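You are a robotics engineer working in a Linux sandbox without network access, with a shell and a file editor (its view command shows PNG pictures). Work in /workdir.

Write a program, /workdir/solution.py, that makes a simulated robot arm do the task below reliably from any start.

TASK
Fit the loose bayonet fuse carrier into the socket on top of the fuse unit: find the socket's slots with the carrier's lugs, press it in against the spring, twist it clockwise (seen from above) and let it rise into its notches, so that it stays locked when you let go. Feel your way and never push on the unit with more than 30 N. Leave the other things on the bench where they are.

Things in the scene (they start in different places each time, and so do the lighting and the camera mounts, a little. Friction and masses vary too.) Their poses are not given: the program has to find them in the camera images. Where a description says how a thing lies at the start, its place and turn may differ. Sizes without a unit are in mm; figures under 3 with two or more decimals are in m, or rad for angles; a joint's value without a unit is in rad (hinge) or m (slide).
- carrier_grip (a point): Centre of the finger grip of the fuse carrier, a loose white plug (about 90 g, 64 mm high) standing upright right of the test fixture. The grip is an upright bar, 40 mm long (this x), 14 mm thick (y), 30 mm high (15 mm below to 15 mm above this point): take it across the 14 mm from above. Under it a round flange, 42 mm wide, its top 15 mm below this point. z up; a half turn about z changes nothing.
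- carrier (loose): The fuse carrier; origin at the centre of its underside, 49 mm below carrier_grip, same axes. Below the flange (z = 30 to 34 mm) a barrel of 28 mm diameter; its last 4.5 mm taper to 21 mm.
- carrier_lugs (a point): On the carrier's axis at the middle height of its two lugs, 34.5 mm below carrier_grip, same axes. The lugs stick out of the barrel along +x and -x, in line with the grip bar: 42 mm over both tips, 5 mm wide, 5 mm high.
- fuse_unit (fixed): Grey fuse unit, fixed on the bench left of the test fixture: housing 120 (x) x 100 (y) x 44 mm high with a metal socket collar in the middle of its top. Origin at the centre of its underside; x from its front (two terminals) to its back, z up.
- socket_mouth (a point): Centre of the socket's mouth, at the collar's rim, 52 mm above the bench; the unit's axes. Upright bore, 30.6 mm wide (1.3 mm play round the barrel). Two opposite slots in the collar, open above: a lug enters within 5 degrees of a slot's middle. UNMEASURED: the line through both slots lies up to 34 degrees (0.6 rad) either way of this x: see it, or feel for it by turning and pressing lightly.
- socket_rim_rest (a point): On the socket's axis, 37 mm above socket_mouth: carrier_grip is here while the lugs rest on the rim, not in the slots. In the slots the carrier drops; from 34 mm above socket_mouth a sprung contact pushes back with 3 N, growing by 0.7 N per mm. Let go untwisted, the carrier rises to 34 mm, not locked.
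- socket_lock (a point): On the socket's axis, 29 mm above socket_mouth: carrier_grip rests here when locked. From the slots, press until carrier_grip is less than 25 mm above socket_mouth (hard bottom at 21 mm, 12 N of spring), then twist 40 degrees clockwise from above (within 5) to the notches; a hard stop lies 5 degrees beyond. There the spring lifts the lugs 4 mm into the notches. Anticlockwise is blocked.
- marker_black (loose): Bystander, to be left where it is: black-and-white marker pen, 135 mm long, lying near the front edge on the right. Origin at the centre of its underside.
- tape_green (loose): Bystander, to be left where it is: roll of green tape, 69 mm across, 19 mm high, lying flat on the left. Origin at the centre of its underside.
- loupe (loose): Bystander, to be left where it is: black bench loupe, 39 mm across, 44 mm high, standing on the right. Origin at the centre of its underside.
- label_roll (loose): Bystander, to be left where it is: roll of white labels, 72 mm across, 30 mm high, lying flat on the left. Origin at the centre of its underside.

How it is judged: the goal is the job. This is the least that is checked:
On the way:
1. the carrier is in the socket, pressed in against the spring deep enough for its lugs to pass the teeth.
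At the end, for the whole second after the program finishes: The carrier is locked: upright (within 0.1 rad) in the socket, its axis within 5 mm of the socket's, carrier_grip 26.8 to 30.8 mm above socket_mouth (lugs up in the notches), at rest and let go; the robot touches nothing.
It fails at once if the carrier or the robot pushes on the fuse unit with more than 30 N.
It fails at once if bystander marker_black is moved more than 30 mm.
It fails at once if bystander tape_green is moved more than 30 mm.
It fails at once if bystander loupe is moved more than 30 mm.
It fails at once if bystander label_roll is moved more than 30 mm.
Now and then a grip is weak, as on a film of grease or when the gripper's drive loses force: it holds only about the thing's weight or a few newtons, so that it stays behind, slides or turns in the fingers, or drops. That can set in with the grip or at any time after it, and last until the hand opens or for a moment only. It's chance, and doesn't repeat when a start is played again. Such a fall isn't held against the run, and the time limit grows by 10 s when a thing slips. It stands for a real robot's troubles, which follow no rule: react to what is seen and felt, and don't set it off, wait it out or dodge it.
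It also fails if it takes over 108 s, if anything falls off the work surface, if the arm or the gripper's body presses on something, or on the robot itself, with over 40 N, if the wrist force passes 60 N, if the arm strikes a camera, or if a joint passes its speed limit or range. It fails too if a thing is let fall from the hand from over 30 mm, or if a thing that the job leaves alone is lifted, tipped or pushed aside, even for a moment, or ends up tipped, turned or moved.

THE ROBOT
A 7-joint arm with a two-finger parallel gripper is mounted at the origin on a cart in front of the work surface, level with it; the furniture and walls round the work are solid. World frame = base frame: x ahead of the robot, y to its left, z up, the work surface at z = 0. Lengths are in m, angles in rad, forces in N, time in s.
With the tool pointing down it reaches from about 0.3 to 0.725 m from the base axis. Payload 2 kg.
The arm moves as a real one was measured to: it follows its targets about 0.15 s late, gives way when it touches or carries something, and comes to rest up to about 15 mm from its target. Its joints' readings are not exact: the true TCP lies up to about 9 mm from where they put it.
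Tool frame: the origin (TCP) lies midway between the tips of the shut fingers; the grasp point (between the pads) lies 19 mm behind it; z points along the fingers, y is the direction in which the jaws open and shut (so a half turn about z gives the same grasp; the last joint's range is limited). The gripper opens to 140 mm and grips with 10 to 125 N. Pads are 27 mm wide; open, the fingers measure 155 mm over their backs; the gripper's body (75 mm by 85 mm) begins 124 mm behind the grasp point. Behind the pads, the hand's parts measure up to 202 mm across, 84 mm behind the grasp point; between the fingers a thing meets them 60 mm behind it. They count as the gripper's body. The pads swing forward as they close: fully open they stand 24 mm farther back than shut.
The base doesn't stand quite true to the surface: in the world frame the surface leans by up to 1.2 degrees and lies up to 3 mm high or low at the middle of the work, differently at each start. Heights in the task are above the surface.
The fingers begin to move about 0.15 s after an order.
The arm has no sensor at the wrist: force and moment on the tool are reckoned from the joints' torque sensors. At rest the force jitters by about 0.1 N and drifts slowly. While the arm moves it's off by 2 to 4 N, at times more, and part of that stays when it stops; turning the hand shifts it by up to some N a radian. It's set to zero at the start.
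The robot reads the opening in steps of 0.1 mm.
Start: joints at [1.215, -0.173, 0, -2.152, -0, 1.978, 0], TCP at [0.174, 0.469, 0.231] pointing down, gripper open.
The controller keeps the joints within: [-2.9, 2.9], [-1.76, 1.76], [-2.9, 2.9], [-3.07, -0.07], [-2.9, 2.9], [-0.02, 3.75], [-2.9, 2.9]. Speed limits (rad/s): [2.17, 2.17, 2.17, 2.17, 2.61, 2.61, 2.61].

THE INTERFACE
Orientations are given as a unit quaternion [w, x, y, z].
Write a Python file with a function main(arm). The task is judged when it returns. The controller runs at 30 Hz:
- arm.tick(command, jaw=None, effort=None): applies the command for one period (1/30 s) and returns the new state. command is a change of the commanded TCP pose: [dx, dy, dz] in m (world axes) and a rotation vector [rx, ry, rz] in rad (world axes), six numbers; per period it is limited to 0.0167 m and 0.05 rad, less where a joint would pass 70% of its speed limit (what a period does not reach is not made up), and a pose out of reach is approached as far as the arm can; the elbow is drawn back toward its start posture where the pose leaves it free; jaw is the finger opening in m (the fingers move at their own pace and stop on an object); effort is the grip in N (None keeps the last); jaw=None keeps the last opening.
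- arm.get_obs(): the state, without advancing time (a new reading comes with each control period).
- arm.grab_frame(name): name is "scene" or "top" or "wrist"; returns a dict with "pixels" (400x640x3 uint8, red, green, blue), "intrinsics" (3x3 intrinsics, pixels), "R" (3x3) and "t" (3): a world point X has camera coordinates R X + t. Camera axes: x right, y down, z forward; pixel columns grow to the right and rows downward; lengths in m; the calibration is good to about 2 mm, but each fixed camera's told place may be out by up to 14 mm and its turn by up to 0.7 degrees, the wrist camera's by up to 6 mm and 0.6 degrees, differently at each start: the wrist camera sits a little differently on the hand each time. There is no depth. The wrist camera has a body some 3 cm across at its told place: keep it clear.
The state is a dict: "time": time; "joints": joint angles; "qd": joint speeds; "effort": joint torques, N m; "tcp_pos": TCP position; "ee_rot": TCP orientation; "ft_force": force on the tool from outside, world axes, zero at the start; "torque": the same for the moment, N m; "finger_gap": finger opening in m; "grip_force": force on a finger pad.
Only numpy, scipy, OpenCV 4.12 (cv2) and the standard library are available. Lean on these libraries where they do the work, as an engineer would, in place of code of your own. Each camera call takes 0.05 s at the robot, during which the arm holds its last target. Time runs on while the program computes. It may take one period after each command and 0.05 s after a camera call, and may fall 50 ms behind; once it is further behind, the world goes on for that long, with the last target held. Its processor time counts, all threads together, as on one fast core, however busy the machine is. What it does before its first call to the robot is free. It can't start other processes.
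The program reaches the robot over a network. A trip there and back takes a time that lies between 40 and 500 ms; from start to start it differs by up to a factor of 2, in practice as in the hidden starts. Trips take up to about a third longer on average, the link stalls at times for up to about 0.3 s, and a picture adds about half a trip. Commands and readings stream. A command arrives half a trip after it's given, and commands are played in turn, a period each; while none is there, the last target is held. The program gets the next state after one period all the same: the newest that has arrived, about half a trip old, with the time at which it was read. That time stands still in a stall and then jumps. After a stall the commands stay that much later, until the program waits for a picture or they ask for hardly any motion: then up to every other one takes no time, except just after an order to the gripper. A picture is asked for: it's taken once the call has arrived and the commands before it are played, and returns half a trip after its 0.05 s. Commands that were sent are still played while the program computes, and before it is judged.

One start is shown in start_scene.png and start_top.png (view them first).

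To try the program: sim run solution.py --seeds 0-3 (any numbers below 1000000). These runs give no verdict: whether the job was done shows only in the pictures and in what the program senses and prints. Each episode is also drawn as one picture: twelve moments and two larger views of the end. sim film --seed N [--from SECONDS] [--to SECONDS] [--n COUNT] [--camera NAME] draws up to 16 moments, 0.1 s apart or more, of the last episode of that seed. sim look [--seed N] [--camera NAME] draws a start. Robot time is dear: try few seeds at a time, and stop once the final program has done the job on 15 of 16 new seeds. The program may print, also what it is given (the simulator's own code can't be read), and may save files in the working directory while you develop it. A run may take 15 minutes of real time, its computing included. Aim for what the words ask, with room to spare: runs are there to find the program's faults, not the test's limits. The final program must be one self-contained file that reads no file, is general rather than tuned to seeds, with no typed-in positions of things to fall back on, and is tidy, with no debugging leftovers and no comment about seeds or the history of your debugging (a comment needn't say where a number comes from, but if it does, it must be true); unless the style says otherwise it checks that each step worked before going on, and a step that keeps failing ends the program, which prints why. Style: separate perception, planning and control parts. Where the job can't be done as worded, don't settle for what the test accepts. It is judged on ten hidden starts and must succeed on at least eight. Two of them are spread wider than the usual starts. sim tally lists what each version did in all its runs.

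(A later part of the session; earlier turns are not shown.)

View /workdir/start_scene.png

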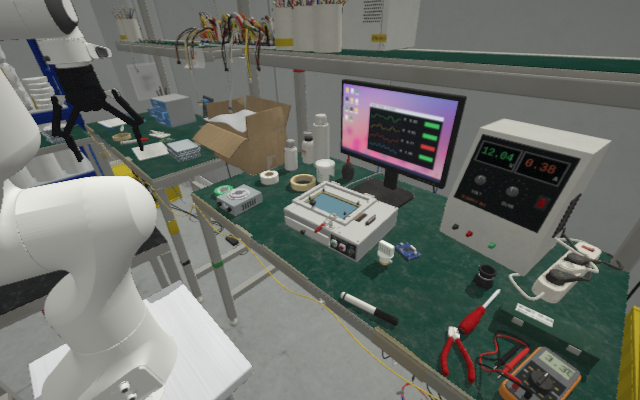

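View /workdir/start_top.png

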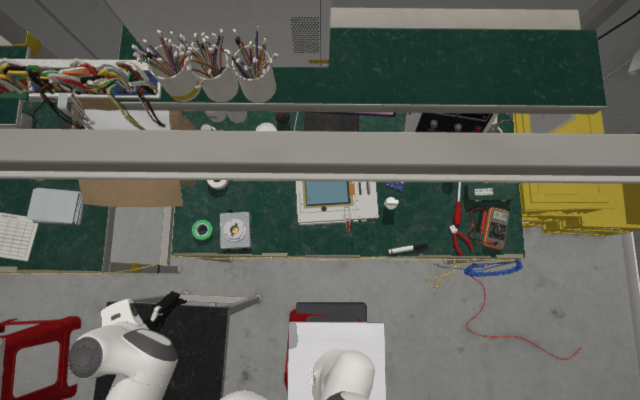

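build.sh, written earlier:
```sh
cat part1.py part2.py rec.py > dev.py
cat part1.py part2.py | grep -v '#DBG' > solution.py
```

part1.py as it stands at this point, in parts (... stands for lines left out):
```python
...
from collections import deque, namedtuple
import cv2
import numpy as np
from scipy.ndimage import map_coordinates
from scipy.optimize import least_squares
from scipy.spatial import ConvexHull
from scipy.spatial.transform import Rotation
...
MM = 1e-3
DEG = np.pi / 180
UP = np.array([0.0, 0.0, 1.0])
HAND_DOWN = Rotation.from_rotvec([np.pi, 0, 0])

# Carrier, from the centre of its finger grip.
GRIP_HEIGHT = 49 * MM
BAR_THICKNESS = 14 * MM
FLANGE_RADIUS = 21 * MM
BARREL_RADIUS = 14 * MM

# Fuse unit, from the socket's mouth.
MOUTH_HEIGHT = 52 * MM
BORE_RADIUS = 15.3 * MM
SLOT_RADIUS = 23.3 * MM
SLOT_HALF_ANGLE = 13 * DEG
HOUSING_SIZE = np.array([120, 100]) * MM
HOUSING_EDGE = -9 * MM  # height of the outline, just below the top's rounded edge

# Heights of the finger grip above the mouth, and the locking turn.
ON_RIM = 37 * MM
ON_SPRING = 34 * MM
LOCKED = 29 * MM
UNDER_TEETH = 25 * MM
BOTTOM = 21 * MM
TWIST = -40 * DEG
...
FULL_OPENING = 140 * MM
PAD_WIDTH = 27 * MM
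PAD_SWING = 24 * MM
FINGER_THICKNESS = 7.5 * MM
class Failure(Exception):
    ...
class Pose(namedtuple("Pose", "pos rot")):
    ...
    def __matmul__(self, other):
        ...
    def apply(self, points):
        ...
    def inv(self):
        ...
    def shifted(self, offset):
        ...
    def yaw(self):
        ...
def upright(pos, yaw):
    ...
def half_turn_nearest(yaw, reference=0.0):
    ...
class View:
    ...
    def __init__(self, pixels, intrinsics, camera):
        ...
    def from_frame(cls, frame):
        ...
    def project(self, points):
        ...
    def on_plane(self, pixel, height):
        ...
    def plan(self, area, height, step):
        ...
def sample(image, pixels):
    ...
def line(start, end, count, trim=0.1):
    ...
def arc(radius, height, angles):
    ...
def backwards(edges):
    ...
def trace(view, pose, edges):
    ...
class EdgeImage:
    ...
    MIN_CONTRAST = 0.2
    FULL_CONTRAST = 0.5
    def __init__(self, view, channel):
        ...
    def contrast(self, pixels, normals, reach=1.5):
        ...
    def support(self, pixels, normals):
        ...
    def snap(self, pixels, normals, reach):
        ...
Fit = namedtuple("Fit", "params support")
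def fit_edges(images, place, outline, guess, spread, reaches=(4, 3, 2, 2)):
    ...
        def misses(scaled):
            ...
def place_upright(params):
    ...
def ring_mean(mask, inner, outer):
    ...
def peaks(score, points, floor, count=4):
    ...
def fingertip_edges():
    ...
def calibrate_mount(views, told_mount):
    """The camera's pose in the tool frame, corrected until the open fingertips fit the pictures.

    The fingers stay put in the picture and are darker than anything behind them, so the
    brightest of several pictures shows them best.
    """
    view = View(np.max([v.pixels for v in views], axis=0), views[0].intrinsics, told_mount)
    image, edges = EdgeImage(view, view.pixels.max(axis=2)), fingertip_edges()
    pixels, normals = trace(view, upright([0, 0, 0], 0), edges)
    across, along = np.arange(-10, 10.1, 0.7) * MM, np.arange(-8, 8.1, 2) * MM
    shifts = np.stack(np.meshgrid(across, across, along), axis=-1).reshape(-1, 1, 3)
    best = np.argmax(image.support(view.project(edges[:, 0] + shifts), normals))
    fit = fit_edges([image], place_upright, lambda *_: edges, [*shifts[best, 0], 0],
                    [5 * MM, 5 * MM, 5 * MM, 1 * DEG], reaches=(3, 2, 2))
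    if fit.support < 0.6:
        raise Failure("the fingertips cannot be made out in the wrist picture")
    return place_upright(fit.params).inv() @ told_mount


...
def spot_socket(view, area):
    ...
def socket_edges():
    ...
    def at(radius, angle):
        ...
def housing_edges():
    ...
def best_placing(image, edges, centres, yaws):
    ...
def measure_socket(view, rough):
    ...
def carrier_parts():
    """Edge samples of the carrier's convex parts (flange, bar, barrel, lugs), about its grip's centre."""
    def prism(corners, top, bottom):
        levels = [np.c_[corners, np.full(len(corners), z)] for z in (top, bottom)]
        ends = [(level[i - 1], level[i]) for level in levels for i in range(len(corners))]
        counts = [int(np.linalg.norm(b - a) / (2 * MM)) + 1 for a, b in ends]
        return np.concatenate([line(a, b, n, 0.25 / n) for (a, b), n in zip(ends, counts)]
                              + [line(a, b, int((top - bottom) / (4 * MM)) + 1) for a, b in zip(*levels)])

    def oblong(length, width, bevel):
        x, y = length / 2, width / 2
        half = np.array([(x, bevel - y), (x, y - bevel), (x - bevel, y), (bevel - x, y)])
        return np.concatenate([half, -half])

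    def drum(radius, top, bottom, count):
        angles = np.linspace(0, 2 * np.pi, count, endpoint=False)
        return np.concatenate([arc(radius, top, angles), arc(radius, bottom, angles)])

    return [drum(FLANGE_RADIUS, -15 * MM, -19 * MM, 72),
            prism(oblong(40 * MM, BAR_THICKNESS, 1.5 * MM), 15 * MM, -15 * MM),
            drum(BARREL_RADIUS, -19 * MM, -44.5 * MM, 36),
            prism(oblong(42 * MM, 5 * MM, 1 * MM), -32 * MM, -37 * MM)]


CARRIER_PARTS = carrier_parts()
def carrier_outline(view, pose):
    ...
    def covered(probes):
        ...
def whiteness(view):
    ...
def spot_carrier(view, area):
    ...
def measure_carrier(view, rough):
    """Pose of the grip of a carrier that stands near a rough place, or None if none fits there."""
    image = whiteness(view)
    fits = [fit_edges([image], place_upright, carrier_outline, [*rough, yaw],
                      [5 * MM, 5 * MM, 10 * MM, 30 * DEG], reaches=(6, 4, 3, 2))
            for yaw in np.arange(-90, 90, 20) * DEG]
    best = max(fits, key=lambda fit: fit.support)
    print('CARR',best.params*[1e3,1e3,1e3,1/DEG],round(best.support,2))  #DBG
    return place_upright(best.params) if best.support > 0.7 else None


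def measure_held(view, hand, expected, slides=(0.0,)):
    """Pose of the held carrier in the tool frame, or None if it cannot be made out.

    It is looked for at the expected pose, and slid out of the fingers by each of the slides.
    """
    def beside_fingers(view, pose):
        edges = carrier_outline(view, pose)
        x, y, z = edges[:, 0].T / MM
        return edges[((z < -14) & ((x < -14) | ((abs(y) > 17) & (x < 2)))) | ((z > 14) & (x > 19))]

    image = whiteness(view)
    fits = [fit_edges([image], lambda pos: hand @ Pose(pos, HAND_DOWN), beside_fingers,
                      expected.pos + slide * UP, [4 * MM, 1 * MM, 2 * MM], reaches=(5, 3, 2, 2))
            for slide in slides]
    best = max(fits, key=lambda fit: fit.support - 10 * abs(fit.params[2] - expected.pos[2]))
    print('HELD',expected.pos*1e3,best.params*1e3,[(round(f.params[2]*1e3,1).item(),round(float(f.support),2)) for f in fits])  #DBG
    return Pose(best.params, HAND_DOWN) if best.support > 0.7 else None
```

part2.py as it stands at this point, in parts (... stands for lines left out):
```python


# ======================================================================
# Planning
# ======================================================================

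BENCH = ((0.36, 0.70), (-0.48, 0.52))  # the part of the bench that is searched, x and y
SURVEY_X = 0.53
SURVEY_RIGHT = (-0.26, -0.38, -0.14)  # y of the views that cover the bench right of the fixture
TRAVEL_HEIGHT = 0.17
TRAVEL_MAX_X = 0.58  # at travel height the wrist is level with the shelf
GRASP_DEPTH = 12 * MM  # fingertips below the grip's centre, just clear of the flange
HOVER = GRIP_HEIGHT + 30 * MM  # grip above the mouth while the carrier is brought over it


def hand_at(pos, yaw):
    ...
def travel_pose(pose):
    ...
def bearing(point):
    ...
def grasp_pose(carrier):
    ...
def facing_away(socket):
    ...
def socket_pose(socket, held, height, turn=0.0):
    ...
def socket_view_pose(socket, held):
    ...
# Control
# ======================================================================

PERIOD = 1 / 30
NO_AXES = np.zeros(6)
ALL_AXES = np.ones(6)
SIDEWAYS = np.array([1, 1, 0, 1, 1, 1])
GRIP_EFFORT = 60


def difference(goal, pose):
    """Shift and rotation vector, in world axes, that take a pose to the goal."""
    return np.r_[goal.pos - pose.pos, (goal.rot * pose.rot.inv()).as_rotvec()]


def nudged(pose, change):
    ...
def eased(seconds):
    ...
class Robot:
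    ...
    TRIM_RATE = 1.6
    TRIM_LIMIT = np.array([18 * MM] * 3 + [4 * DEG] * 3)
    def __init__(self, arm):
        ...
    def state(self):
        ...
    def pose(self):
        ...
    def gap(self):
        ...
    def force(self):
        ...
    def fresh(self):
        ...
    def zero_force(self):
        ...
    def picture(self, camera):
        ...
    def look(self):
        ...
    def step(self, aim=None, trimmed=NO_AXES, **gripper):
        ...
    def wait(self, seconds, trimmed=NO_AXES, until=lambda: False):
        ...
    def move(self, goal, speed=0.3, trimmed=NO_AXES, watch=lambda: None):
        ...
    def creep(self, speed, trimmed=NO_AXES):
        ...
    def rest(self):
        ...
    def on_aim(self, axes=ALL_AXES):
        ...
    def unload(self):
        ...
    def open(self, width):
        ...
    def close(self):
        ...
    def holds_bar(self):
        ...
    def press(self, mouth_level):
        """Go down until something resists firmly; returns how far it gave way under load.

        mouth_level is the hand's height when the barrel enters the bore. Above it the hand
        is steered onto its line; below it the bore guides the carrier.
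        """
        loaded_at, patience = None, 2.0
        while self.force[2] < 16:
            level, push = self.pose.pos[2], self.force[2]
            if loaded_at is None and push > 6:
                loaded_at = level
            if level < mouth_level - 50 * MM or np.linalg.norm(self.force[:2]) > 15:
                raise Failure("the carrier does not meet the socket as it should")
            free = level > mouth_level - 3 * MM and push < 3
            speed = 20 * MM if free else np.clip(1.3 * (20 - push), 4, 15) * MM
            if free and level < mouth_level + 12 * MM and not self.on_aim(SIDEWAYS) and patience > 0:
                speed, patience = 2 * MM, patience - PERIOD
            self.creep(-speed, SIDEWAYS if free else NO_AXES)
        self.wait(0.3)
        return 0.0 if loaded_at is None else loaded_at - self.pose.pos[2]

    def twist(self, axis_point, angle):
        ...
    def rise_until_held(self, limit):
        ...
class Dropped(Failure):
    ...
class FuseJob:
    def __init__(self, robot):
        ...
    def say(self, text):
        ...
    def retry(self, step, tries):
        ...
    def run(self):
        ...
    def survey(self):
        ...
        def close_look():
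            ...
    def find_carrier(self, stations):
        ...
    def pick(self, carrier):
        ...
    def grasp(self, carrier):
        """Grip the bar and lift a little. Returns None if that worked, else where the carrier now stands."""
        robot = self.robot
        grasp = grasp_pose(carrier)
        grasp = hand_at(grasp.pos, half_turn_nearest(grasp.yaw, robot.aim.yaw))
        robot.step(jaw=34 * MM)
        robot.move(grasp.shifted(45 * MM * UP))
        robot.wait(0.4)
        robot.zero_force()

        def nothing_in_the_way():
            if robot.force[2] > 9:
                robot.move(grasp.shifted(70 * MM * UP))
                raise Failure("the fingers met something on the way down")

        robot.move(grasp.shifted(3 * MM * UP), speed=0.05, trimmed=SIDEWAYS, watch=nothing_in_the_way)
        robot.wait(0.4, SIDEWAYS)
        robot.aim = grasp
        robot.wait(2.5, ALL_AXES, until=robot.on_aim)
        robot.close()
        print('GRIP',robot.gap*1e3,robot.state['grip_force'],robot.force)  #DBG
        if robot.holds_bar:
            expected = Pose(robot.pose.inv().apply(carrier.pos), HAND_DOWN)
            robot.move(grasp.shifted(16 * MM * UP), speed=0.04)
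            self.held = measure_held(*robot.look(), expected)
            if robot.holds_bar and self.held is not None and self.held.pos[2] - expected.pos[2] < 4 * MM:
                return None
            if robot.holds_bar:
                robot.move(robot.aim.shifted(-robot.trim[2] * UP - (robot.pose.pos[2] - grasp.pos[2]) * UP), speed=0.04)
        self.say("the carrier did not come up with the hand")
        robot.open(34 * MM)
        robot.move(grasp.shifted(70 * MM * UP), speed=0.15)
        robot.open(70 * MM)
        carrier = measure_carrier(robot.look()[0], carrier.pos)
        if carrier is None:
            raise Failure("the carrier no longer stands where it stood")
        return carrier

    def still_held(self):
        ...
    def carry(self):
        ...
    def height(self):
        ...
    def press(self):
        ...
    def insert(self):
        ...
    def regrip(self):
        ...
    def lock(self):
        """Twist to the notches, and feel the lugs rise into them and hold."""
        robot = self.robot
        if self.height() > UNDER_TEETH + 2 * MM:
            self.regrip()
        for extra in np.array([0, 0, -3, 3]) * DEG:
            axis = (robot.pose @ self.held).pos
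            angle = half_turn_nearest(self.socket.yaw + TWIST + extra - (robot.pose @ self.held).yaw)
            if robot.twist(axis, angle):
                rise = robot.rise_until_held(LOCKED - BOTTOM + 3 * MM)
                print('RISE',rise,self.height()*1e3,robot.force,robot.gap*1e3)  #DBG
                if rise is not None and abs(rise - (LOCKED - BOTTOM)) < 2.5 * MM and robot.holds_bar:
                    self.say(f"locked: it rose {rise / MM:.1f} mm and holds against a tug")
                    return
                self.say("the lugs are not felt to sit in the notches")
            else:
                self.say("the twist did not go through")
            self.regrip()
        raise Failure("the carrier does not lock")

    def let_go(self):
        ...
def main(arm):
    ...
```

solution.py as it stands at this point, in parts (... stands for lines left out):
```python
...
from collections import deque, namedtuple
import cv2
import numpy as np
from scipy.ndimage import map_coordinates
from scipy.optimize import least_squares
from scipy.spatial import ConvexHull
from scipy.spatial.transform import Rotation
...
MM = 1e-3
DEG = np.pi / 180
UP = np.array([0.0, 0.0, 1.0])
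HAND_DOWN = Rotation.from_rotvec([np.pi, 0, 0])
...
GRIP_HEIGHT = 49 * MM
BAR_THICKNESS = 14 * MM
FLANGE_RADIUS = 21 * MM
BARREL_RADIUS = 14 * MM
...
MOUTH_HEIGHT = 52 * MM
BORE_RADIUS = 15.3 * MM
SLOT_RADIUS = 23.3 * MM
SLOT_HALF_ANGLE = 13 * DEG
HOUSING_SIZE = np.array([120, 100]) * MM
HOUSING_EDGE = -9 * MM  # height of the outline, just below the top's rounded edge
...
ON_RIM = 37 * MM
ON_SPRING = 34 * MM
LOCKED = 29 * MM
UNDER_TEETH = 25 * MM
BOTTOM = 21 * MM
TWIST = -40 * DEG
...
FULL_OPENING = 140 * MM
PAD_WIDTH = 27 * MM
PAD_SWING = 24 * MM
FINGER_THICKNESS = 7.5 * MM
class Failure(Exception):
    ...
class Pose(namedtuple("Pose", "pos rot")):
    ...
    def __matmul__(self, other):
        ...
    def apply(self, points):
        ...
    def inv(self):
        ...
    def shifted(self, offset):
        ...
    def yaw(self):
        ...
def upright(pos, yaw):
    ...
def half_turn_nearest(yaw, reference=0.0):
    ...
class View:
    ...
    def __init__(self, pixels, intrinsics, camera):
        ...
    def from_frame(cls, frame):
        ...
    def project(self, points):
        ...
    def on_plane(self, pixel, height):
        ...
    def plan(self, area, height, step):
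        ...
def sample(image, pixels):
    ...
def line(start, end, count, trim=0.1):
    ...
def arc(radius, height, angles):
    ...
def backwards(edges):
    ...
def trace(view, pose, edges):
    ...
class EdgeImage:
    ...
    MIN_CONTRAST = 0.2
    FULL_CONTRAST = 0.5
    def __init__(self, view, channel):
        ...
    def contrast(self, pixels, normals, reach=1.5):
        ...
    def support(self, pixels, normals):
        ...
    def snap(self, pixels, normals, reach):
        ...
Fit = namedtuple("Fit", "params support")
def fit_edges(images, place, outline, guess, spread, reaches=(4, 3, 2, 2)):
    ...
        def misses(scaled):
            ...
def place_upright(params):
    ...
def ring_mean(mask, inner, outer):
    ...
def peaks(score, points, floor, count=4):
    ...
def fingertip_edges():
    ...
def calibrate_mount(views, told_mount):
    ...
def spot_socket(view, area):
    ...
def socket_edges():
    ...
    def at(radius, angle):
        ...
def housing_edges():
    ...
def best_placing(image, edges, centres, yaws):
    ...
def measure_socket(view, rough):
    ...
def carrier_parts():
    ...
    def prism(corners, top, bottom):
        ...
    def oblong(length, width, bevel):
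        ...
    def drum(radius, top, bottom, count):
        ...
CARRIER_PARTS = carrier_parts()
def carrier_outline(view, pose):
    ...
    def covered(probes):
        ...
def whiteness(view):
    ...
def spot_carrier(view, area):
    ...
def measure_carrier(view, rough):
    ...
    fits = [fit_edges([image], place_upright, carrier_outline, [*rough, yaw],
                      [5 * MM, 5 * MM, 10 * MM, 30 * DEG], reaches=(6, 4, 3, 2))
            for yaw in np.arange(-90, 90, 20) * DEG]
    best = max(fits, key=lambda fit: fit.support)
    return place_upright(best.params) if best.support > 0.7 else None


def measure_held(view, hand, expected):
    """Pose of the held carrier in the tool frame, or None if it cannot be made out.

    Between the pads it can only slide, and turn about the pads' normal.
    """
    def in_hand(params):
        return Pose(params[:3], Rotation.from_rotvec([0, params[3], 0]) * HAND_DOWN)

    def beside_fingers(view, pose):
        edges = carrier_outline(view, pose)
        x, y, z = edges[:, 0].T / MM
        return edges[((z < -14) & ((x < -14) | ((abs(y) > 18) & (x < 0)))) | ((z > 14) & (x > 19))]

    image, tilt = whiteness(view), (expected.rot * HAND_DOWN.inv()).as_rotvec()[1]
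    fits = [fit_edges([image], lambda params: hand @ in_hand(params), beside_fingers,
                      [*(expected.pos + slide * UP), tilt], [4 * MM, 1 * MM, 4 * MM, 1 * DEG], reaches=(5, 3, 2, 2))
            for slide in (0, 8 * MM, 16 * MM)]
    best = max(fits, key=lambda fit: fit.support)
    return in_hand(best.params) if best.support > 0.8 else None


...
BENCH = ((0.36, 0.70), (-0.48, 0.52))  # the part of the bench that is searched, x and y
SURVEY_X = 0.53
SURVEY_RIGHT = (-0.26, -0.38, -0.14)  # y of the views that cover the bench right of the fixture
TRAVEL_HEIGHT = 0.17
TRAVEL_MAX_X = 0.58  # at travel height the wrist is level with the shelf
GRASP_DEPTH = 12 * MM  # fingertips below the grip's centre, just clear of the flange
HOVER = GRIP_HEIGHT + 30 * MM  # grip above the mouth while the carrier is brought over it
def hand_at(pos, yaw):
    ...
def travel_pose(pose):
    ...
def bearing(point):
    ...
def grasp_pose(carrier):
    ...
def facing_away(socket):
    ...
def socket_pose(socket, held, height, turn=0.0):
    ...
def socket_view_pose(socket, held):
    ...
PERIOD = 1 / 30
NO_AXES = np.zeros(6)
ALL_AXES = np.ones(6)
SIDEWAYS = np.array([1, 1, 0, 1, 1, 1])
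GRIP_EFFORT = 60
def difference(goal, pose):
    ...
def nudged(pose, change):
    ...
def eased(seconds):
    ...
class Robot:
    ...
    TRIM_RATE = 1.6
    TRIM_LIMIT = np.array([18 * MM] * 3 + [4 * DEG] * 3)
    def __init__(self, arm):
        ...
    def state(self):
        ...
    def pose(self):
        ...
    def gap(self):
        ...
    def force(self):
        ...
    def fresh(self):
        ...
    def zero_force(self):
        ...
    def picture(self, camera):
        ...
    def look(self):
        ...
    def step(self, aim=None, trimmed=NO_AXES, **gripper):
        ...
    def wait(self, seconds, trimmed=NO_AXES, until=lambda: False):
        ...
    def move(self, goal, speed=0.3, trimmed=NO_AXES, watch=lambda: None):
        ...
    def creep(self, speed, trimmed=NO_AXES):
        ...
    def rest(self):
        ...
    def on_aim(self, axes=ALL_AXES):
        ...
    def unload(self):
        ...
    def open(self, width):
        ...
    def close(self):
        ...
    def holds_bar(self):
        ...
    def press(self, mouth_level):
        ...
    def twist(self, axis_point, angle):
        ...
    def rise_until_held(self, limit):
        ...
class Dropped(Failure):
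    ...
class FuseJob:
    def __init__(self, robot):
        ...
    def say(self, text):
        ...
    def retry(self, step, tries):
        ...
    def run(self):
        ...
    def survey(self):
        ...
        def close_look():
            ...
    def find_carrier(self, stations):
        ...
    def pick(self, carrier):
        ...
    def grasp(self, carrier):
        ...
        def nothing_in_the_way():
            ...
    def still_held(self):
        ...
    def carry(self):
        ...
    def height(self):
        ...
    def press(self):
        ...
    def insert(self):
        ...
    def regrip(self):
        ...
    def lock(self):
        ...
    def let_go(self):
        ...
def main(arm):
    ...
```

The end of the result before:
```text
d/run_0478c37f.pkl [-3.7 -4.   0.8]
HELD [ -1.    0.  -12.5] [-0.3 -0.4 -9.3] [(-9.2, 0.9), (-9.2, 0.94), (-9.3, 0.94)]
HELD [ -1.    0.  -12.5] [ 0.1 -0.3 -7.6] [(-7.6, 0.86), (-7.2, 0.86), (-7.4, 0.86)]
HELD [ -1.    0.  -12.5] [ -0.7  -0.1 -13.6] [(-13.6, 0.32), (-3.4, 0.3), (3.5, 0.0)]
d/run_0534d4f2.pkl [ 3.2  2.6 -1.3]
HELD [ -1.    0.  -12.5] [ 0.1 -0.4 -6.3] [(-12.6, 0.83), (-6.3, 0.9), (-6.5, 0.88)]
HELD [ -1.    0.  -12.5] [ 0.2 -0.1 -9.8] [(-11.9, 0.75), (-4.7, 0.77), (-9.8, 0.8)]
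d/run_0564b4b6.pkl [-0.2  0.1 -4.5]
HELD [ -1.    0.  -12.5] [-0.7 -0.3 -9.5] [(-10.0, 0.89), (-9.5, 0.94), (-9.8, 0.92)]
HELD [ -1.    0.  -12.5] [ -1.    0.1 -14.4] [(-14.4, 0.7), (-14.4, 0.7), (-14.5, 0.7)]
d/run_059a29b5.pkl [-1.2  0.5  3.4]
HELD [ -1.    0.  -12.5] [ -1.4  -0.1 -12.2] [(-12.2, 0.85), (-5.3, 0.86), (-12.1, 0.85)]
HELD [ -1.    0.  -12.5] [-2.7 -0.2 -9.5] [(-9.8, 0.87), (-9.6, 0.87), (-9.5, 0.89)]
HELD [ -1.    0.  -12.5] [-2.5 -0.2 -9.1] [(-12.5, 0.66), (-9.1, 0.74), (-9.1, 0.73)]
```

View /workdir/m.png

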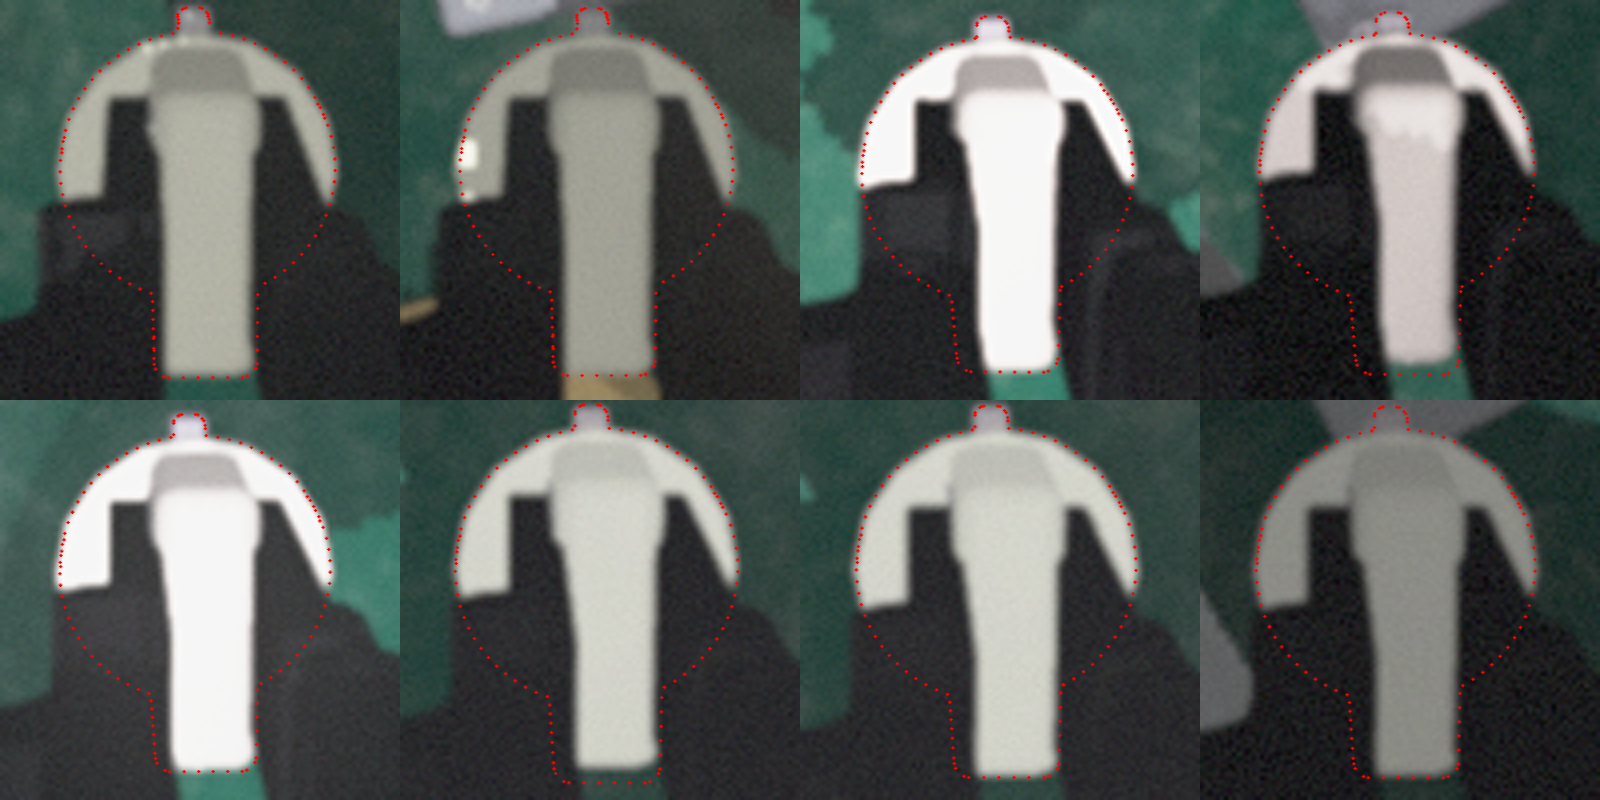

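```bash
cd /workdir; cp part1.py p1b.py; for h in 13 12 11; do echo == $h; sed "s/1.5 \* MM), 15 \* MM, -15/1.5 * MM), $h * MM, -15/; s/(z > 14)/(z > 10.5)/" p1b.py > part1.py; cat > t4.py <<'E'
exec(open('t3.py').read().replace("        if .009<","""        if .06<o['finger_gap']<.08 and o['time']<25:
            h=v.camera@told.inv();v=View(v.pixels,v.intrinsics,h@m)
            c=spot_carrier(v,[(h.pos[0]-.08,h.pos[0]+.08),(h.pos[1]-.08,h.pos[1]+.08)]);p=measure_carrier(v,c[0]);draw(v,p,carrier_outline(v,p))
        elif .009<"""))
E
python3 t4.py; done
```

View /workdir/m.png

```text
== 13
d/run_0478c37f.pkl [-3.7 -4.   0.8]
CARR [ 582.3 -313.    50.3   29.1] 0.94
CARR [ 581.6 -312.8   51.3   29.5] 0.99
HELD [ -1.    0.  -12.5] [ -0.9  -0.2 -12.3] [(-12.3, 0.94), (-12.2, 0.94), (-12.2, 0.94)]
HELD [ -1.    0.  -12.5] [ -0.5  -0.1 -10.9] [(-10.9, 0.92), (-10.8, 0.9), (-10.8, 0.92)]
HELD [ -1.    0.  -12.5] [ -1.5   0.1 -17.4] [(-17.4, 0.3), (-3.4, 0.3), (3.5, 0.0)]
d/run_0534d4f2.pkl [ 3.2  2.6 -1.3]
CARR [ 597.9 -360.7   46.8  -70. ] 0.95
HELD [ -1.    0.  -12.5] [-0.4 -0.1 -9.6] [(-9.6, 0.95), (-9.2, 0.95), (-9.2, 0.93)]
HELD [ -1.    0.  -12.5] [ 0.4 -0.2 -7.9] [(-8.4, 0.83), (-7.9, 0.87), (-8.0, 0.83)]
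d/run_0564b4b6.pkl [-0.2  0.1 -4.5]
CARR [ 590.4 -316.7   55.6   -0.8] 0.95
HELD [ -1.    0.  -12.5] [ -1.2  -0.1 -12.5] [(-12.5, 0.97), (-12.4, 0.94), (-12.5, 0.95)]
HELD [ -1.    0.  -12.5] [ -0.9   0.1 -13.4] [(-13.4, 0.68), (-13.5, 0.68), (-13.7, 0.68)]
d/run_059a29b5.pkl [-1.2  0.5  3.4]
CARR [ 464.4 -333.4   45.2  -30.2] 0.94
HELD [ -1.    0.  -12.5] [-0.9 -0.3 -9. ] [(-9.0, 0.94), (-9.0, 0.94), (-8.8, 0.94)]
CARR [ 469.3 -338.3   44.6  -31.1] 0.93
HELD [ -1.    0.  -12.5] [ -3.1  -0.1 -12.2] [(-12.4, 0.87), (-12.2, 0.9), (-12.3, 0.89)]
HELD [ -1.    0.  -12.5] [ -2.9  -0.1 -11.8] [(-11.8, 0.76), (-11.6, 0.76), (-11.6, 0.76)]
== 12
d/run_0478c37f.pkl [-3.7 -4.   0.8]
CARR [ 582.3 -313.    50.4   28.5] 0.93
CARR [ 581.5 -312.9   51.6   29.6] 0.99
HELD [ -1.    0.  -12.5] [ -1.   -0.2 -13.4] [(-13.5, 0.95), (-13.5, 0.95), (-13.4, 0.95)]
HELD [ -1.    0.  -12.5] [ -0.7  -0.1 -12.2] [(-12.3, 0.89), (-12.2, 0.94), (-12.4, 0.9)]
HELD [ -1.    0.  -12.5] [ -2.    0.1 -19.4] [(-19.4, 0.3), (-3.4, 0.3), (3.5, 0.0)]
d/run_0534d4f2.pkl [ 3.2  2.6 -1.3]
CARR [ 597.8 -360.6   47.6  -70. ] 0.97
HELD [ -1.    0.  -12.5] [ -0.5  -0.  -10.7] [(-10.7, 0.93), (-10.4, 0.93), (-10.6, 0.93)]
HELD [ -1.    0.  -12.5] [ 0.2 -0.2 -9.2] [(-9.5, 0.83), (-9.1, 0.87), (-9.2, 0.87)]
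d/run_0564b4b6.pkl [-0.2  0.1 -4.5]
CARR [ 590.3 -316.8   56.1   -0.8] 0.96
HELD [ -1.    0.  -12.5] [ -1.4  -0.  -13.8] [(-14.0, 0.95), (-13.8, 0.97), (-13.9, 0.95)]
HELD [ -1.    0.  -12.5] [ -0.8   0.  -12.5] [(-12.5, 0.75), (-12.3, 0.75), (-12.5, 0.75)]
d/run_059a29b5.pkl [-1.2  0.5  3.4]
CARR [ 464.4 -333.4   45.   -30. ] 0.97
HELD [ -1.    0.  -12.5] [ -1.1  -0.2 -10.3] [(-10.3, 0.94), (-10.0, 0.94), (-10.1, 0.94)]
CARR [ 469.3 -338.3   44.9  -31.2] 0.96
HELD [ -1.    0.  -12.5] [ -3.3  -0.  -13.5] [(-13.5, 0.9), (-13.5, 0.92), (-13.6, 0.92)]
HELD [ -1.    0.  -12.5] [ -2.9  -0.  -12.6] [(-12.8, 0.76), (-12.6, 0.76), (-12.6, 0.76)]
== 11
d/run_0478c37f.pkl [-3.7 -4.   0.8]
CARR [ 582.3 -313.    50.6   29.2] 0.97
CARR [ 581.5 -312.9   52.    29.7] 0.96
HELD [ -1.    0.  -12.5] [ -1.2  -0.2 -14.6] [(-14.6, 0.97), (-14.7, 0.95), (-14.8, 0.97)]
HELD [ -1.    0.  -12.5] [ -1.   -0.  -13.6] [(-13.6, 0.94), (-13.6, 0.94), (-13.6, 0.94)]
HELD [ -1.    0.  -12.5] [ -0.1  -0.2 -10.8] [(-10.8, 0.29), (-3.4, 0.3), (3.5, 0.0)]
d/run_0534d4f2.pkl [ 3.2  2.6 -1.3]
CARR [ 597.8 -360.6   47.9  -70. ] 0.99
HELD [ -1.    0.  -12.5] [ -0.7   0.  -11.9] [(-11.8, 0.95), (-11.6, 0.93), (-11.9, 0.95)]
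HELD [ -1.    0.  -12.5] [  0.2  -0.1 -10.1] [(-10.4, 0.85), (-10.1, 0.83), (-10.1, 0.87)]
d/run_0564b4b6.pkl [-0.2  0.1 -4.5]
CARR [ 590.3 -316.8   56.6   -0.8] 0.99
HELD [ -1.    0.  -12.5] [ -1.6   0.  -15. ] [(-15.0, 0.95), (-15.1, 0.95), (-15.2, 0.95)]
HELD [ -1.    0.  -12.5] [ -0.8   0.1 -13.3] [(-13.3, 0.73), (-13.4, 0.73), (-13.3, 0.73)]
d/run_059a29b5.pkl [-1.2  0.5  3.4]
CARR [ 464.4 -333.4   45.3  -30. ] 0.99
HELD [ -1.    0.  -12.5] [ -1.3  -0.2 -11.4] [(-11.4, 0.95), (-11.2, 0.95), (-11.2, 0.95)]
CARR [ 469.2 -338.3   45.2  -31.2] 0.98
HELD [ -1.    0.  -12.5] [ -3.4   0.  -14.4] [(-14.4, 0.9), (-14.6, 0.9), (-14.6, 0.9)]
HELD [ -1.    0.  -12.5] [ -3.1   0.  -13.7] [(-13.7, 0.74), (-13.8, 0.74), (-13.9, 0.74)]
```

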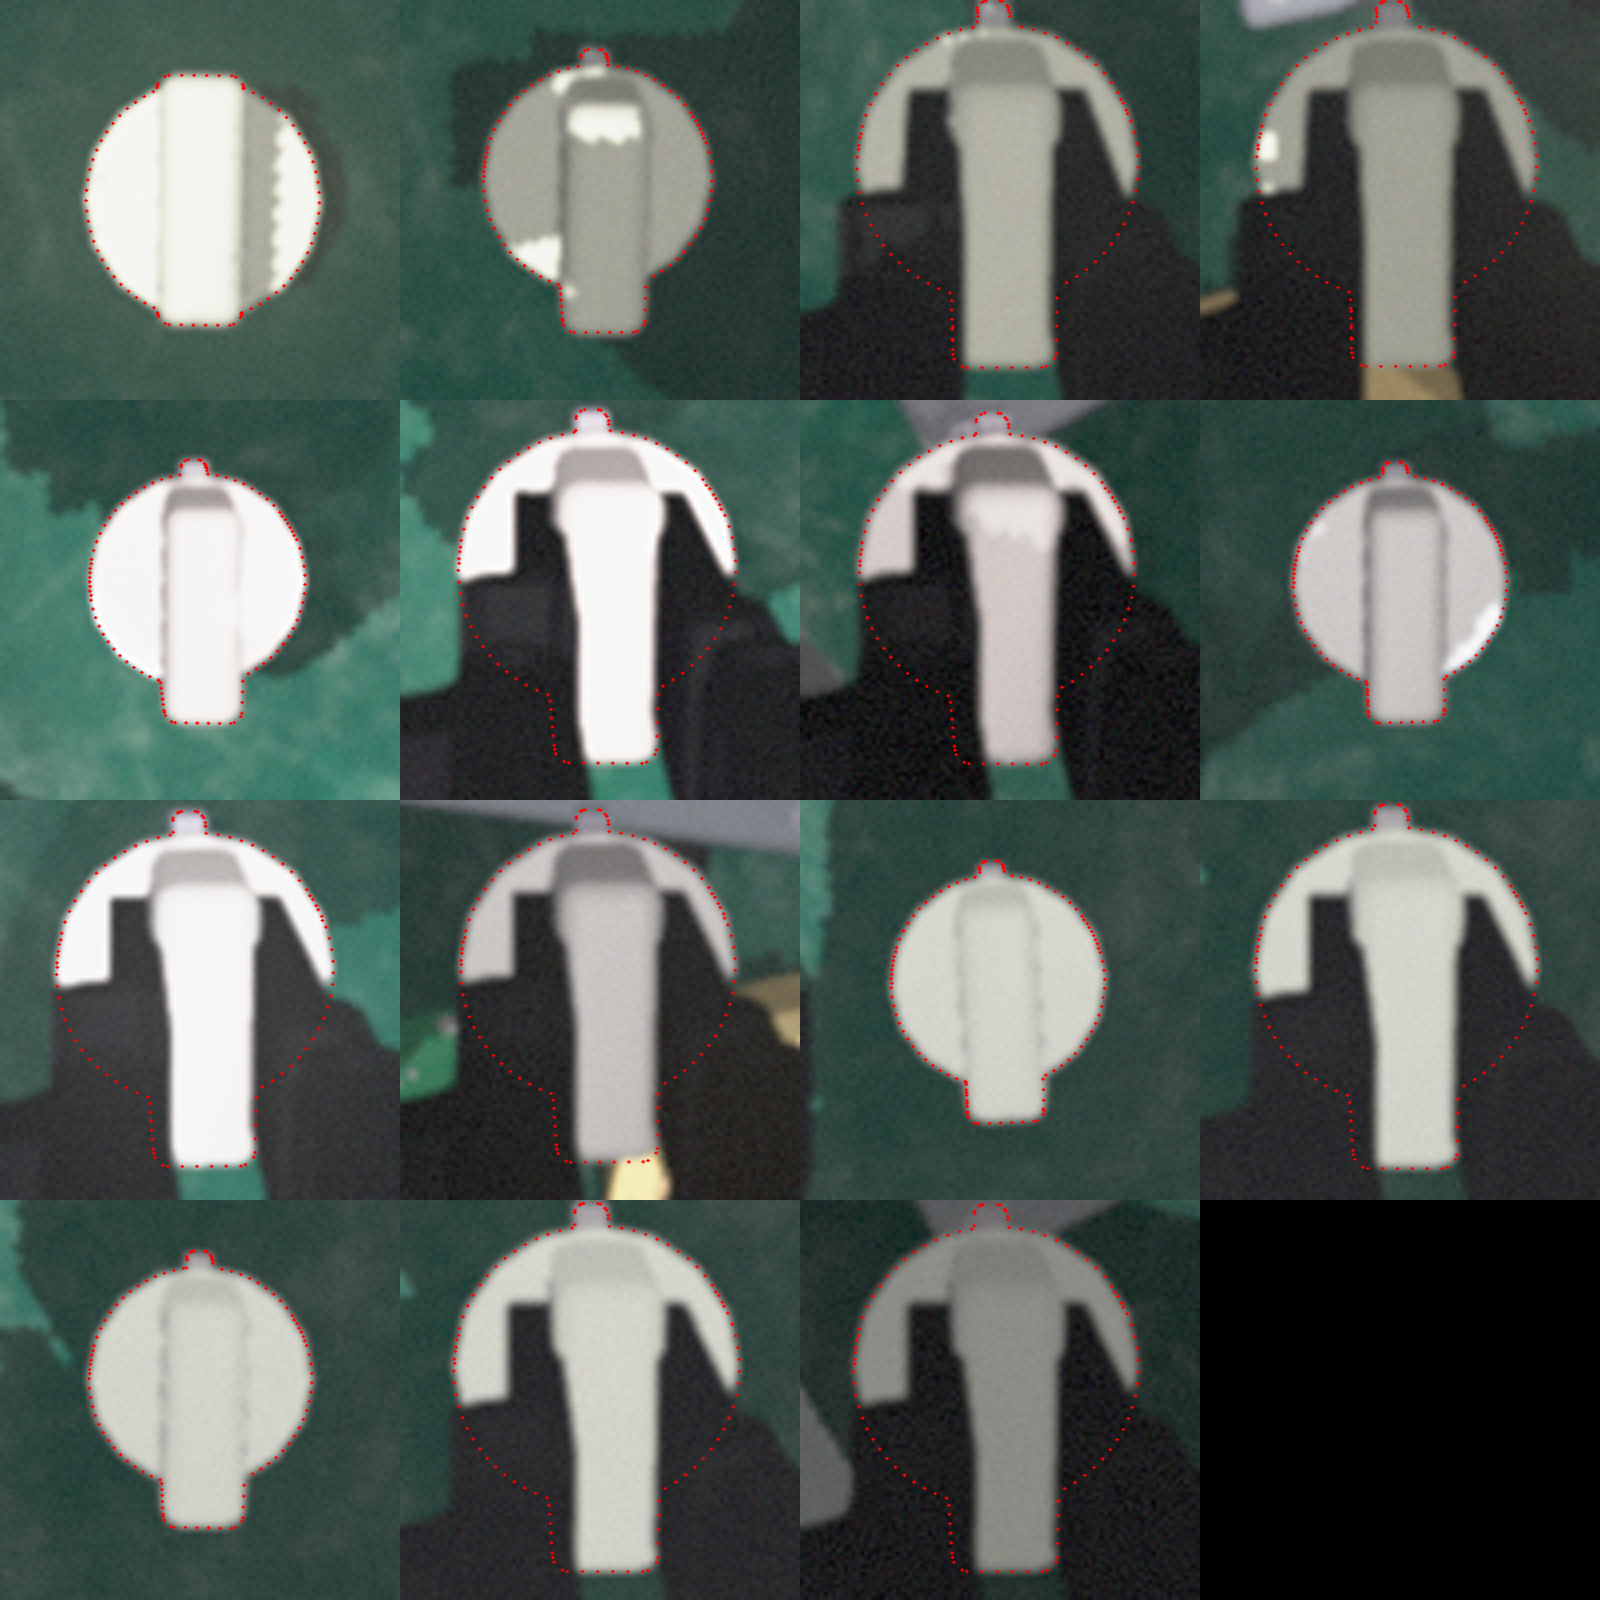

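```bash
cd /workdir; sed "s/1.5 \* MM), 15 \* MM, -15/1.5 * MM), BAR_SHOULDER, -15/; s/(z > 14)/(z > 11)/" p1b.py > part1.py; python3 - <<'E'
s=open('part1.py').read()
s=s.replace("BAR_THICKNESS = 14 * MM\n","BAR_THICKNESS = 14 * MM\nBAR_SHOULDER = 12 * MM  # the bar's top is rounded; its outline lies about here\n")
s=s.replace("HOUSING_EDGE = -9 * MM  # height of the outline, just below the top's rounded edge","HOUSING_EDGE = -10 * MM  # the housing's top is rounded; its outline lies about here")
s=s.replace("def measure_held(view, hand, expected, slides=(0.0,)):","def measure_held(view, hand, expected):").replace("and slid out of the fingers by each of the slides.","and slid some way out of the fingers.").replace("for slide in slides]","for slide in (0, 10 * MM, 20 * MM)]").replace("fit.support - 10 * abs(fit.params[2] - expected.pos[2])","fit.support")
open('part1.py','w').write(s)
s=open('part2.py').read()
s=s.replace("SURVEY_X = 0.53","SURVEY_X = 0.57").replace("(-0.26, -0.38, -0.14)","(-0.27, -0.38, -0.16)")
s=s.replace("""        return 0.0 if loaded_at is None else loaded_at - self.pose.pos[2]
""","""        give = 0.0 if loaded_at is None else loaded_at - self.pose.pos[2]
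        self.move(self.aim.shifted(max(self.force[2] - 14, 0) / STIFFNESS * UP))
        return give
""").replace("GRIP_EFFORT = 60\n","GRIP_EFFORT = 60\nSTIFFNESS = 0.9 / MM  # of the arm, upright\n")
s=s.replace("for extra in np.array([0, 0, -3, 3]) * DEG:","for extra in np.array([-3.5, -3.5, -5.5, 0]) * DEG:")
s=s.replace("""        if self.height() > UNDER_TEETH + 2 * MM:
            self.regrip()""","""        if self.height() > BOTTOM + 10 * MM:
            self.regrip()""")
a=s.index("        if robot.holds_bar:\n            expected");b=s.index("""        self.say("the carrier did not come""")
s=s[:a]+"""        if robot.holds_bar and robot.state["grip_force"] > GRIP_EFFORT / 2:
            expected = Pose(robot.pose.inv().apply(carrier.pos), HAND_DOWN)
            robot.move(grasp.shifted(22 * MM * UP), speed=0.04, trimmed=SIDEWAYS)
            self.held = measure_held(*robot.look(), expected)
            if robot.holds_bar and self.held is not None and self.held.pos[2] - expected.pos[2] < 6 * MM:
                return None
            robot.zero_force()
            while robot.holds_bar and robot.force[2] < 4 and robot.pose.pos[2] > grasp.pos[2] + 3 * MM:
                robot.creep(-15 * MM, SIDEWAYS)
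            robot.unload()
"""+s[b:]
open('part2.py','w').write(s)
E
sh build.sh; sim run dev.py --seeds 2,6-12
```

```text
seed 2: ran (46.58 s, 0.48 s of it while the program computed)
  peaks (forces smoothed over 0.04 s; joint_speed as a share of its limit): {'wrist_N': 18.36, 'joint_speed': 0.35}
  printed:
    MOUNT [-5.5  2.2 -1. ]
    SOCK [523.9 332.4  57.7 -11.2] 1.0 [523.6 331.8  57.6  -4.4] 0.967391304347826
      5.4 s  socket at [524. 332.  58.] mm, slots at -4 degrees
    CARR [ 644.5 -323.7   47.3   57.6] 0.84
    CARR [ 641.6 -325.7   51.9   59.4] 0.98
    GRIP 11.312000000000001 60.818620920181274 [-0.6 -0.1  1.4]
    HELD [ -0.1  -0.6 -12.8] [  0.3  -0.3 -10.7] [(-10.7, 0.87), (-10.7, 0.92), (-10.9, 0.9)]
     19.8 s  carrier picked up
    HELD [  0.3  -0.3 -10.7] [ 0.9 -0.2 -8.6] [(-8.6, 0.84), (-8.4, 0.84), (-8.4, 0.84)]
    SOCK [523.  331.6  57.  -11.2] 0.975 [522.7 331.   56.9  -4.3] 0.9565217391304348
     36.1 s  pressed to 22.0 mm, the last 11.1 mm under load
    PR [-0.6  0.1 22.   0.3 -0.5 -0.2] [-3.  -2.3 19.4] 11.312000000000001
    TW 0.3 [-2.5 -1.3 11.4] 0.6
    RISE 0.008258327358191514 30.90573517317805 [-2.3 -1.7 -4.9] 11.312000000000001
     42.3 s  locked: it rose 8.3 mm and holds against a tug
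     45.2 s  done
    d/run_0585125e.pkl
seed 6: ran (48.26 s, 0.52 s of it while the program computed)
  peaks (forces smoothed over 0.04 s; joint_speed as a share of its limit): {'wrist_N': 17.5, 'joint_speed': 0.32}
  printed:
    MOUNT [-1.6  1.8  4.7]
    SOCK [478.2 228.9  57.2  -3.2] 1.0 [478.2 228.8  57.2  30.1] 0.9891304347826086
      5.4 s  socket at [478. 229.  57.] mm, slots at 30 degrees
    CARR [ 458.7 -270.3   52.5  -77. ] 0.94
    CARR [ 457.6 -269.3   53.5  -77. ] 0.98
    GRIP 11.716000000000001 61.368835917746765 [-0.2  1.   3.2]
    HELD [ -1.2   0.2 -13. ] [ -0.8  -0.2 -13.5] [(-13.5, 0.93), (-13.6, 0.93), (-13.6, 0.92)]
     22.3 s  carrier picked up
    HELD [ -0.8  -0.2 -13.5] [ -0.   -0.6 -11.3] [(-11.3, 0.9), (-11.5, 0.9), (-11.5, 0.9)]
    SOCK [477.7 228.5  56.1  -3.1] 0.9125 [477.6 228.3  56.   30.1] 0.9456521739130435
     38.0 s  pressed to 21.0 mm, the last 10.4 mm under load
    PR [ 1.   1.5 21.   0.1  0.4  0.1] [-3.  -2.2 18.5] 11.716000000000001
    TW 1.3 [-4.7 -5.6 13.1] 0.2
    RISE 0.008362965809561793 29.519585954487102 [-0.4 -5.3 -4.7] 11.716000000000001
     44.1 s  locked: it rose 8.4 mm and holds against a tug
     46.8 s  done
    d/run_054b04d3.pkl
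seed 7: ran (48.03 s, 0.53 s of it while the program computed)
  peaks (forces smoothed over 0.04 s; joint_speed as a share of its limit): {'wrist_N': 16.16, 'joint_speed': 0.23}
  printed:
    MOUNT [-1.8 -1.4  1.6]
    SOCK [558.6 295.9  60.7  -7.7] 0.975 [558.  295.4  60.7 -21. ] 0.9782608695652174
      5.6 s  socket at [558. 295.  61.] mm, slots at -21 degrees
    CARR [ 558.9 -343.8   49.4  -10.8] 0.88
    CARR [ 557.  -344.4   48.1  -10.7] 0.95
    GRIP 11.615 61.04988098144531 [-0.4 -0.6  0.6]
    HELD [ -0.6  -0.4 -12.6] [ -1.1  -0.3 -11.2] [(-11.2, 0.97), (-11.0, 0.97), (-11.1, 0.97)]
     20.9 s  carrier picked up
    HELD [ -1.1  -0.3 -11.2] [-0.3 -0.4 -9.4] [(-9.4, 0.83), (-9.5, 0.83), (-9.4, 0.83)]
    SOCK [557.7 294.8  59.4  -7.4] 0.8875 [557.1 294.5  59.3 -21.4] 0.8586956521739131
     37.8 s  pressed to 19.2 mm, the last 10.4 mm under load
    PR [ 1.1  0.9 19.2 -0.   0.3  0.1] [-3.6 -3.8 17.8] 11.615
    TW 1.7 [-6.9 -6.2 12.9] 0.9
    RISE 0.007516558190234834 27.624963051142814 [-5.  -5.8 -3.4] 11.615
     43.4 s  locked: it rose 7.5 mm and holds against a tug
     46.6 s  done
    d/run_05278f46.pkl
seed 8: ran (48.16 s, 0.48 s of it while the program computed)
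  peaks (forces smoothed over 0.04 s; joint_speed as a share of its limit): {'wrist_N': 14.42, 'joint_speed': 0.26}
  printed:
    MOUNT [-2.5 -0.7  1.8]
    SOCK [495.3 327.4  52.6   8.6] 1.0 [495.3 327.3  52.6  34.3] 0.9347826086956522
      5.3 s  socket at [495. 327.  53.] mm, slots at 34 degrees
    CARR [ 486.9 -317.7   52.6   12.3] 0.95
    CARR [ 485.1 -317.4   51.3   12.9] 0.97
    GRIP 11.716000000000001 60.32009840011597 [-1.5 -0.4  1.8]
    HELD [ -1.   -1.6 -12.3] [ -0.6  -0.1 -13.1] [(-13.1, 0.94), (-13.0, 0.94), (-13.0, 0.94)]
     21.0 s  carrier picked up
    HELD [ -0.6  -0.1 -13.1] [ -0.1  -0.2 -12.1] [(-12.1, 0.87), (-11.9, 0.87), (-12.1, 0.89)]
    SOCK [494.4 326.6  51.6   8.7] 0.8875 [494.3 326.5  51.6  34.3] 0.9891304347826086
     37.7 s  pressed to 22.3 mm, the last 11.9 mm under load
    PR [ 1.1  0.9 22.3 -0.1  0.3  0.1] [-3.3 -2.7 17.9] 11.716000000000001
    TW 1.7 [-5.7 -2.2 13.8] 0.4
    RISE 0.008108476612413512 30.845920087911225 [-2.7 -1.2 -5.1] 11.716000000000001
     43.8 s  locked: it rose 8.1 mm and holds against a tug
     46.7 s  done
    d/run_0557075d.pkl
seed 9: ran (47.06 s, 0.39 s of it while the program computed)
  peaks (forces smoothed over 0.04 s; joint_speed as a share of its limit): {'wrist_N': 18.03, 'joint_speed': 0.34}
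  printed:
    MOUNT [-1.   3.2  1.3]
    SOCK [476.  298.8  51.2   8.3] 0.9875 [476.  298.7  51.2  23.1] 1.0
      5.6 s  socket at [476. 299.  51.] mm, slots at 23 degrees
    CARR [ 527.9 -220.2   53.1   71.1] 0.99
    CARR [ 528.8 -219.9   53.3   71.1] 0.98
    GRIP 11.615 60.50648331642151 [-0.7  0.8  2.2]
    HELD [  0.8  -0.5 -13.2] [  0.9  -0.1 -14.4] [(-14.4, 0.87), (-14.5, 0.87), (-14.5, 0.85)]
     20.7 s  carrier picked up
    HELD [  0.9  -0.1 -14.4] [  1.6  -0.1 -13. ] [(-13.2, 0.67), (-13.0, 0.69), (-13.3, 0.67)]
    SOCK [475.6 297.7  51.4   8.4] 0.9125 [475.7 297.6  51.3  23.5] 1.0
     36.7 s  pressed to 24.2 mm, the last 9.8 mm under load
    PR [ 0.8  1.2 24.2 -0.1  0.3  0.1] [-4.1 -3.1 19. ] 11.716000000000001
    TW 1.9 [-4.9 -2.8 12.1] 0.6
    RISE 0.007727732293698858 32.53729847925215 [-5.  -2.8 -5.1] 11.615
     42.7 s  locked: it rose 7.7 mm and holds against a tug
     45.5 s  done
    d/run_0566f7ef.pkl
seed 10: ran (44.58 s, 0.48 s of it while the program computed)
  peaks (forces smoothed over 0.04 s; joint_speed as a share of its limit): {'wrist_N': 16.46, 'joint_speed': 0.36}
  printed:
    MOUNT [-4.3 -4.1 -3. ]
    SOCK [510.9 280.2  58.   -9.9] 1.0 [510.8 280.   57.9  -8.6] 0.782608695652174
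      5.4 s  socket at [511. 280.  58.] mm, slots at -9 degrees
    CARR [ 441.4 -155.    49.6   11. ] 0.9
    CARR [ 442.  -152.9   53.6   10.8] 0.98
    GRIP 11.514 60.846240520477295 [ 0.6 -1.3  1. ]
    HELD [ -0.5  -0.5 -12.5] [ -0.8  -0.1 -13. ] [(-13.0, 0.94), (-13.0, 0.94), (-13.0, 0.95)]
     19.4 s  carrier picked up
    HELD [ -0.8  -0.1 -13. ] [ -0.4  -0.1 -11.7] [(-11.7, 0.83), (-11.4, 0.83), (-11.4, 0.83)]
    SOCK [510.  279.5  56.9  -9.8] 0.975 [510.  279.4  56.9  -9. ] 0.8369565217391305
     34.7 s  pressed to 22.7 mm, the last 10.4 mm under load
    PR [ 0.8  0.8 22.7 -0.1  0.3 -0.3] [-5.4 -3.  18.5] 11.514
    TW 0.8 [-7.  -3.9 13.2] 0.5
    RISE 0.008106157210318474 31.333277765797916 [-3.6 -3.2 -4.2] 11.514
     40.5 s  locked: it rose 8.1 mm and holds against a tug
     43.1 s  done
    d/run_053f9a0c.pkl
seed 11: ran (46.03 s, 0.43 s of it while the program computed)
  peaks (forces smoothed over 0.04 s; joint_speed as a share of its limit): {'wrist_N': 17.11, 'joint_speed': 0.46}
  printed:
    MOUNT [-5.6  3.1 -2.1]
    SOCK [482.6 310.   49.8 -13.1] 1.0 [481.8 309.5  49.7 -37.1] 0.9891304347826086
      5.3 s  socket at [482. 309.  50.] mm, slots at -37 degrees
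    CARR [ 556.3 -362.5   54.4   59.2] 0.95
    CARR [ 553.2 -364.9   57.2   62.6] 0.98
    GRIP 11.312000000000001 61.065791845321655 [ 0.7  0.2 -0.3]
    HELD [  0.4  -0.7 -12.6] [ 0.9  0.1 -9.8] [(-9.8, 0.92), (-9.7, 0.92), (-9.6, 0.92)]
     19.5 s  carrier picked up
    HELD [ 0.9  0.1 -9.8] [ 1.3 -0.1 -8.2] [(-8.2, 0.79), (-8.3, 0.77), (-8.1, 0.79)]
    SOCK [482.4 307.6  48.7 -12.9] 0.95 [481.6 307.2  48.6 -37.1] 0.9782608695652174
     35.7 s  pressed to 22.5 mm, the last 9.4 mm under load
    PR [ 0.9  0.9 22.5 -0.2  0.3 -0.3] [-3.3 -0.7 18.3] 11.312000000000001
    TW 0.7 [-1.7 -0.1 12.1] 0.5
    RISE 0.0078426076345956 30.834290189696695 [-1.4 -1.  -4.9] 11.312000000000001
     41.9 s  locked: it rose 7.8 mm and holds against a tug
     44.6 s  done
    d/run_059570b0.pkl
seed 12: ran (47.29 s, 0.53 s of it while the program computed)
  peaks (forces smoothed over 0.04 s; joint_speed as a share of its limit): {'wrist_N': 15.92, 'joint_speed': 0.33}
  printed:
    MOUNT [ 0.6 -0.3  4. ]
    SOCK [571.1 336.1  54.4  -8.8] 1.0 [570.6 336.1  54.3 -19. ] 1.0
      5.5 s  socket at [571. 336.  54.] mm, slots at -19 degrees
    CARR [ 585.9 -291.    56.9  -70.2] 0.97
    CARR [ 584.9 -290.6   57.   -72.5] 0.97
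    GRIP 11.716000000000001 60.71073532104492 [-0.7 -1.3  1.7]
    HELD [ -0.5   0.4 -12.7] [ -0.3  -0.3 -11.9] [(-11.9, 0.94), (-11.8, 0.94), (-11.8, 0.94)]
     20.5 s  carrier picked up
    HELD [ -0.3  -0.3 -11.9] [ 1.4 -0.7 -7.6] [(-7.6, 0.63), (-7.4, 0.6), (-7.4, 0.6)]
    SOCK [570.2 335.5  52.8  -8.7] 0.875 [569.8 335.5  52.8 -19.1] 0.9782608695652174
     37.2 s  pressed to 20.8 mm, the last 10.7 mm under load
    PR [ 0.8  0.7 20.8 -0.1  0.2  0.1] [-3.2 -2.3 18.5] 11.716000000000001
    TW 1.6 [-6.8 -5.5 13.1] 0.6
    RISE 0.00827272880934643 29.675516832673118 [-4.7 -3.9 -4.1] 11.716000000000001
     43.2 s  locked: it rose 8.3 mm and holds against a tug
     45.9 s  done
    d/run_0560d39e.pkl
seed 2 drawn, picture: /workdir/pics/film_15_2.png
seed 6 drawn, picture: /workdir/pics/film_15_6.png
seed 7 drawn, picture: /workdir/pics/film_15_7.png
seed 8 drawn, picture: /workdir/pics/film_15_8.png
seed 9 drawn, picture: /workdir/pics/film_15_9.png
seed 10 drawn, picture: /workdir/pics/film_15_10.png
seed 11 drawn, picture: /workdir/pics/film_15_11.png
seed 12 drawn, picture: /workdir/pics/film_15_12.png
8 run
```

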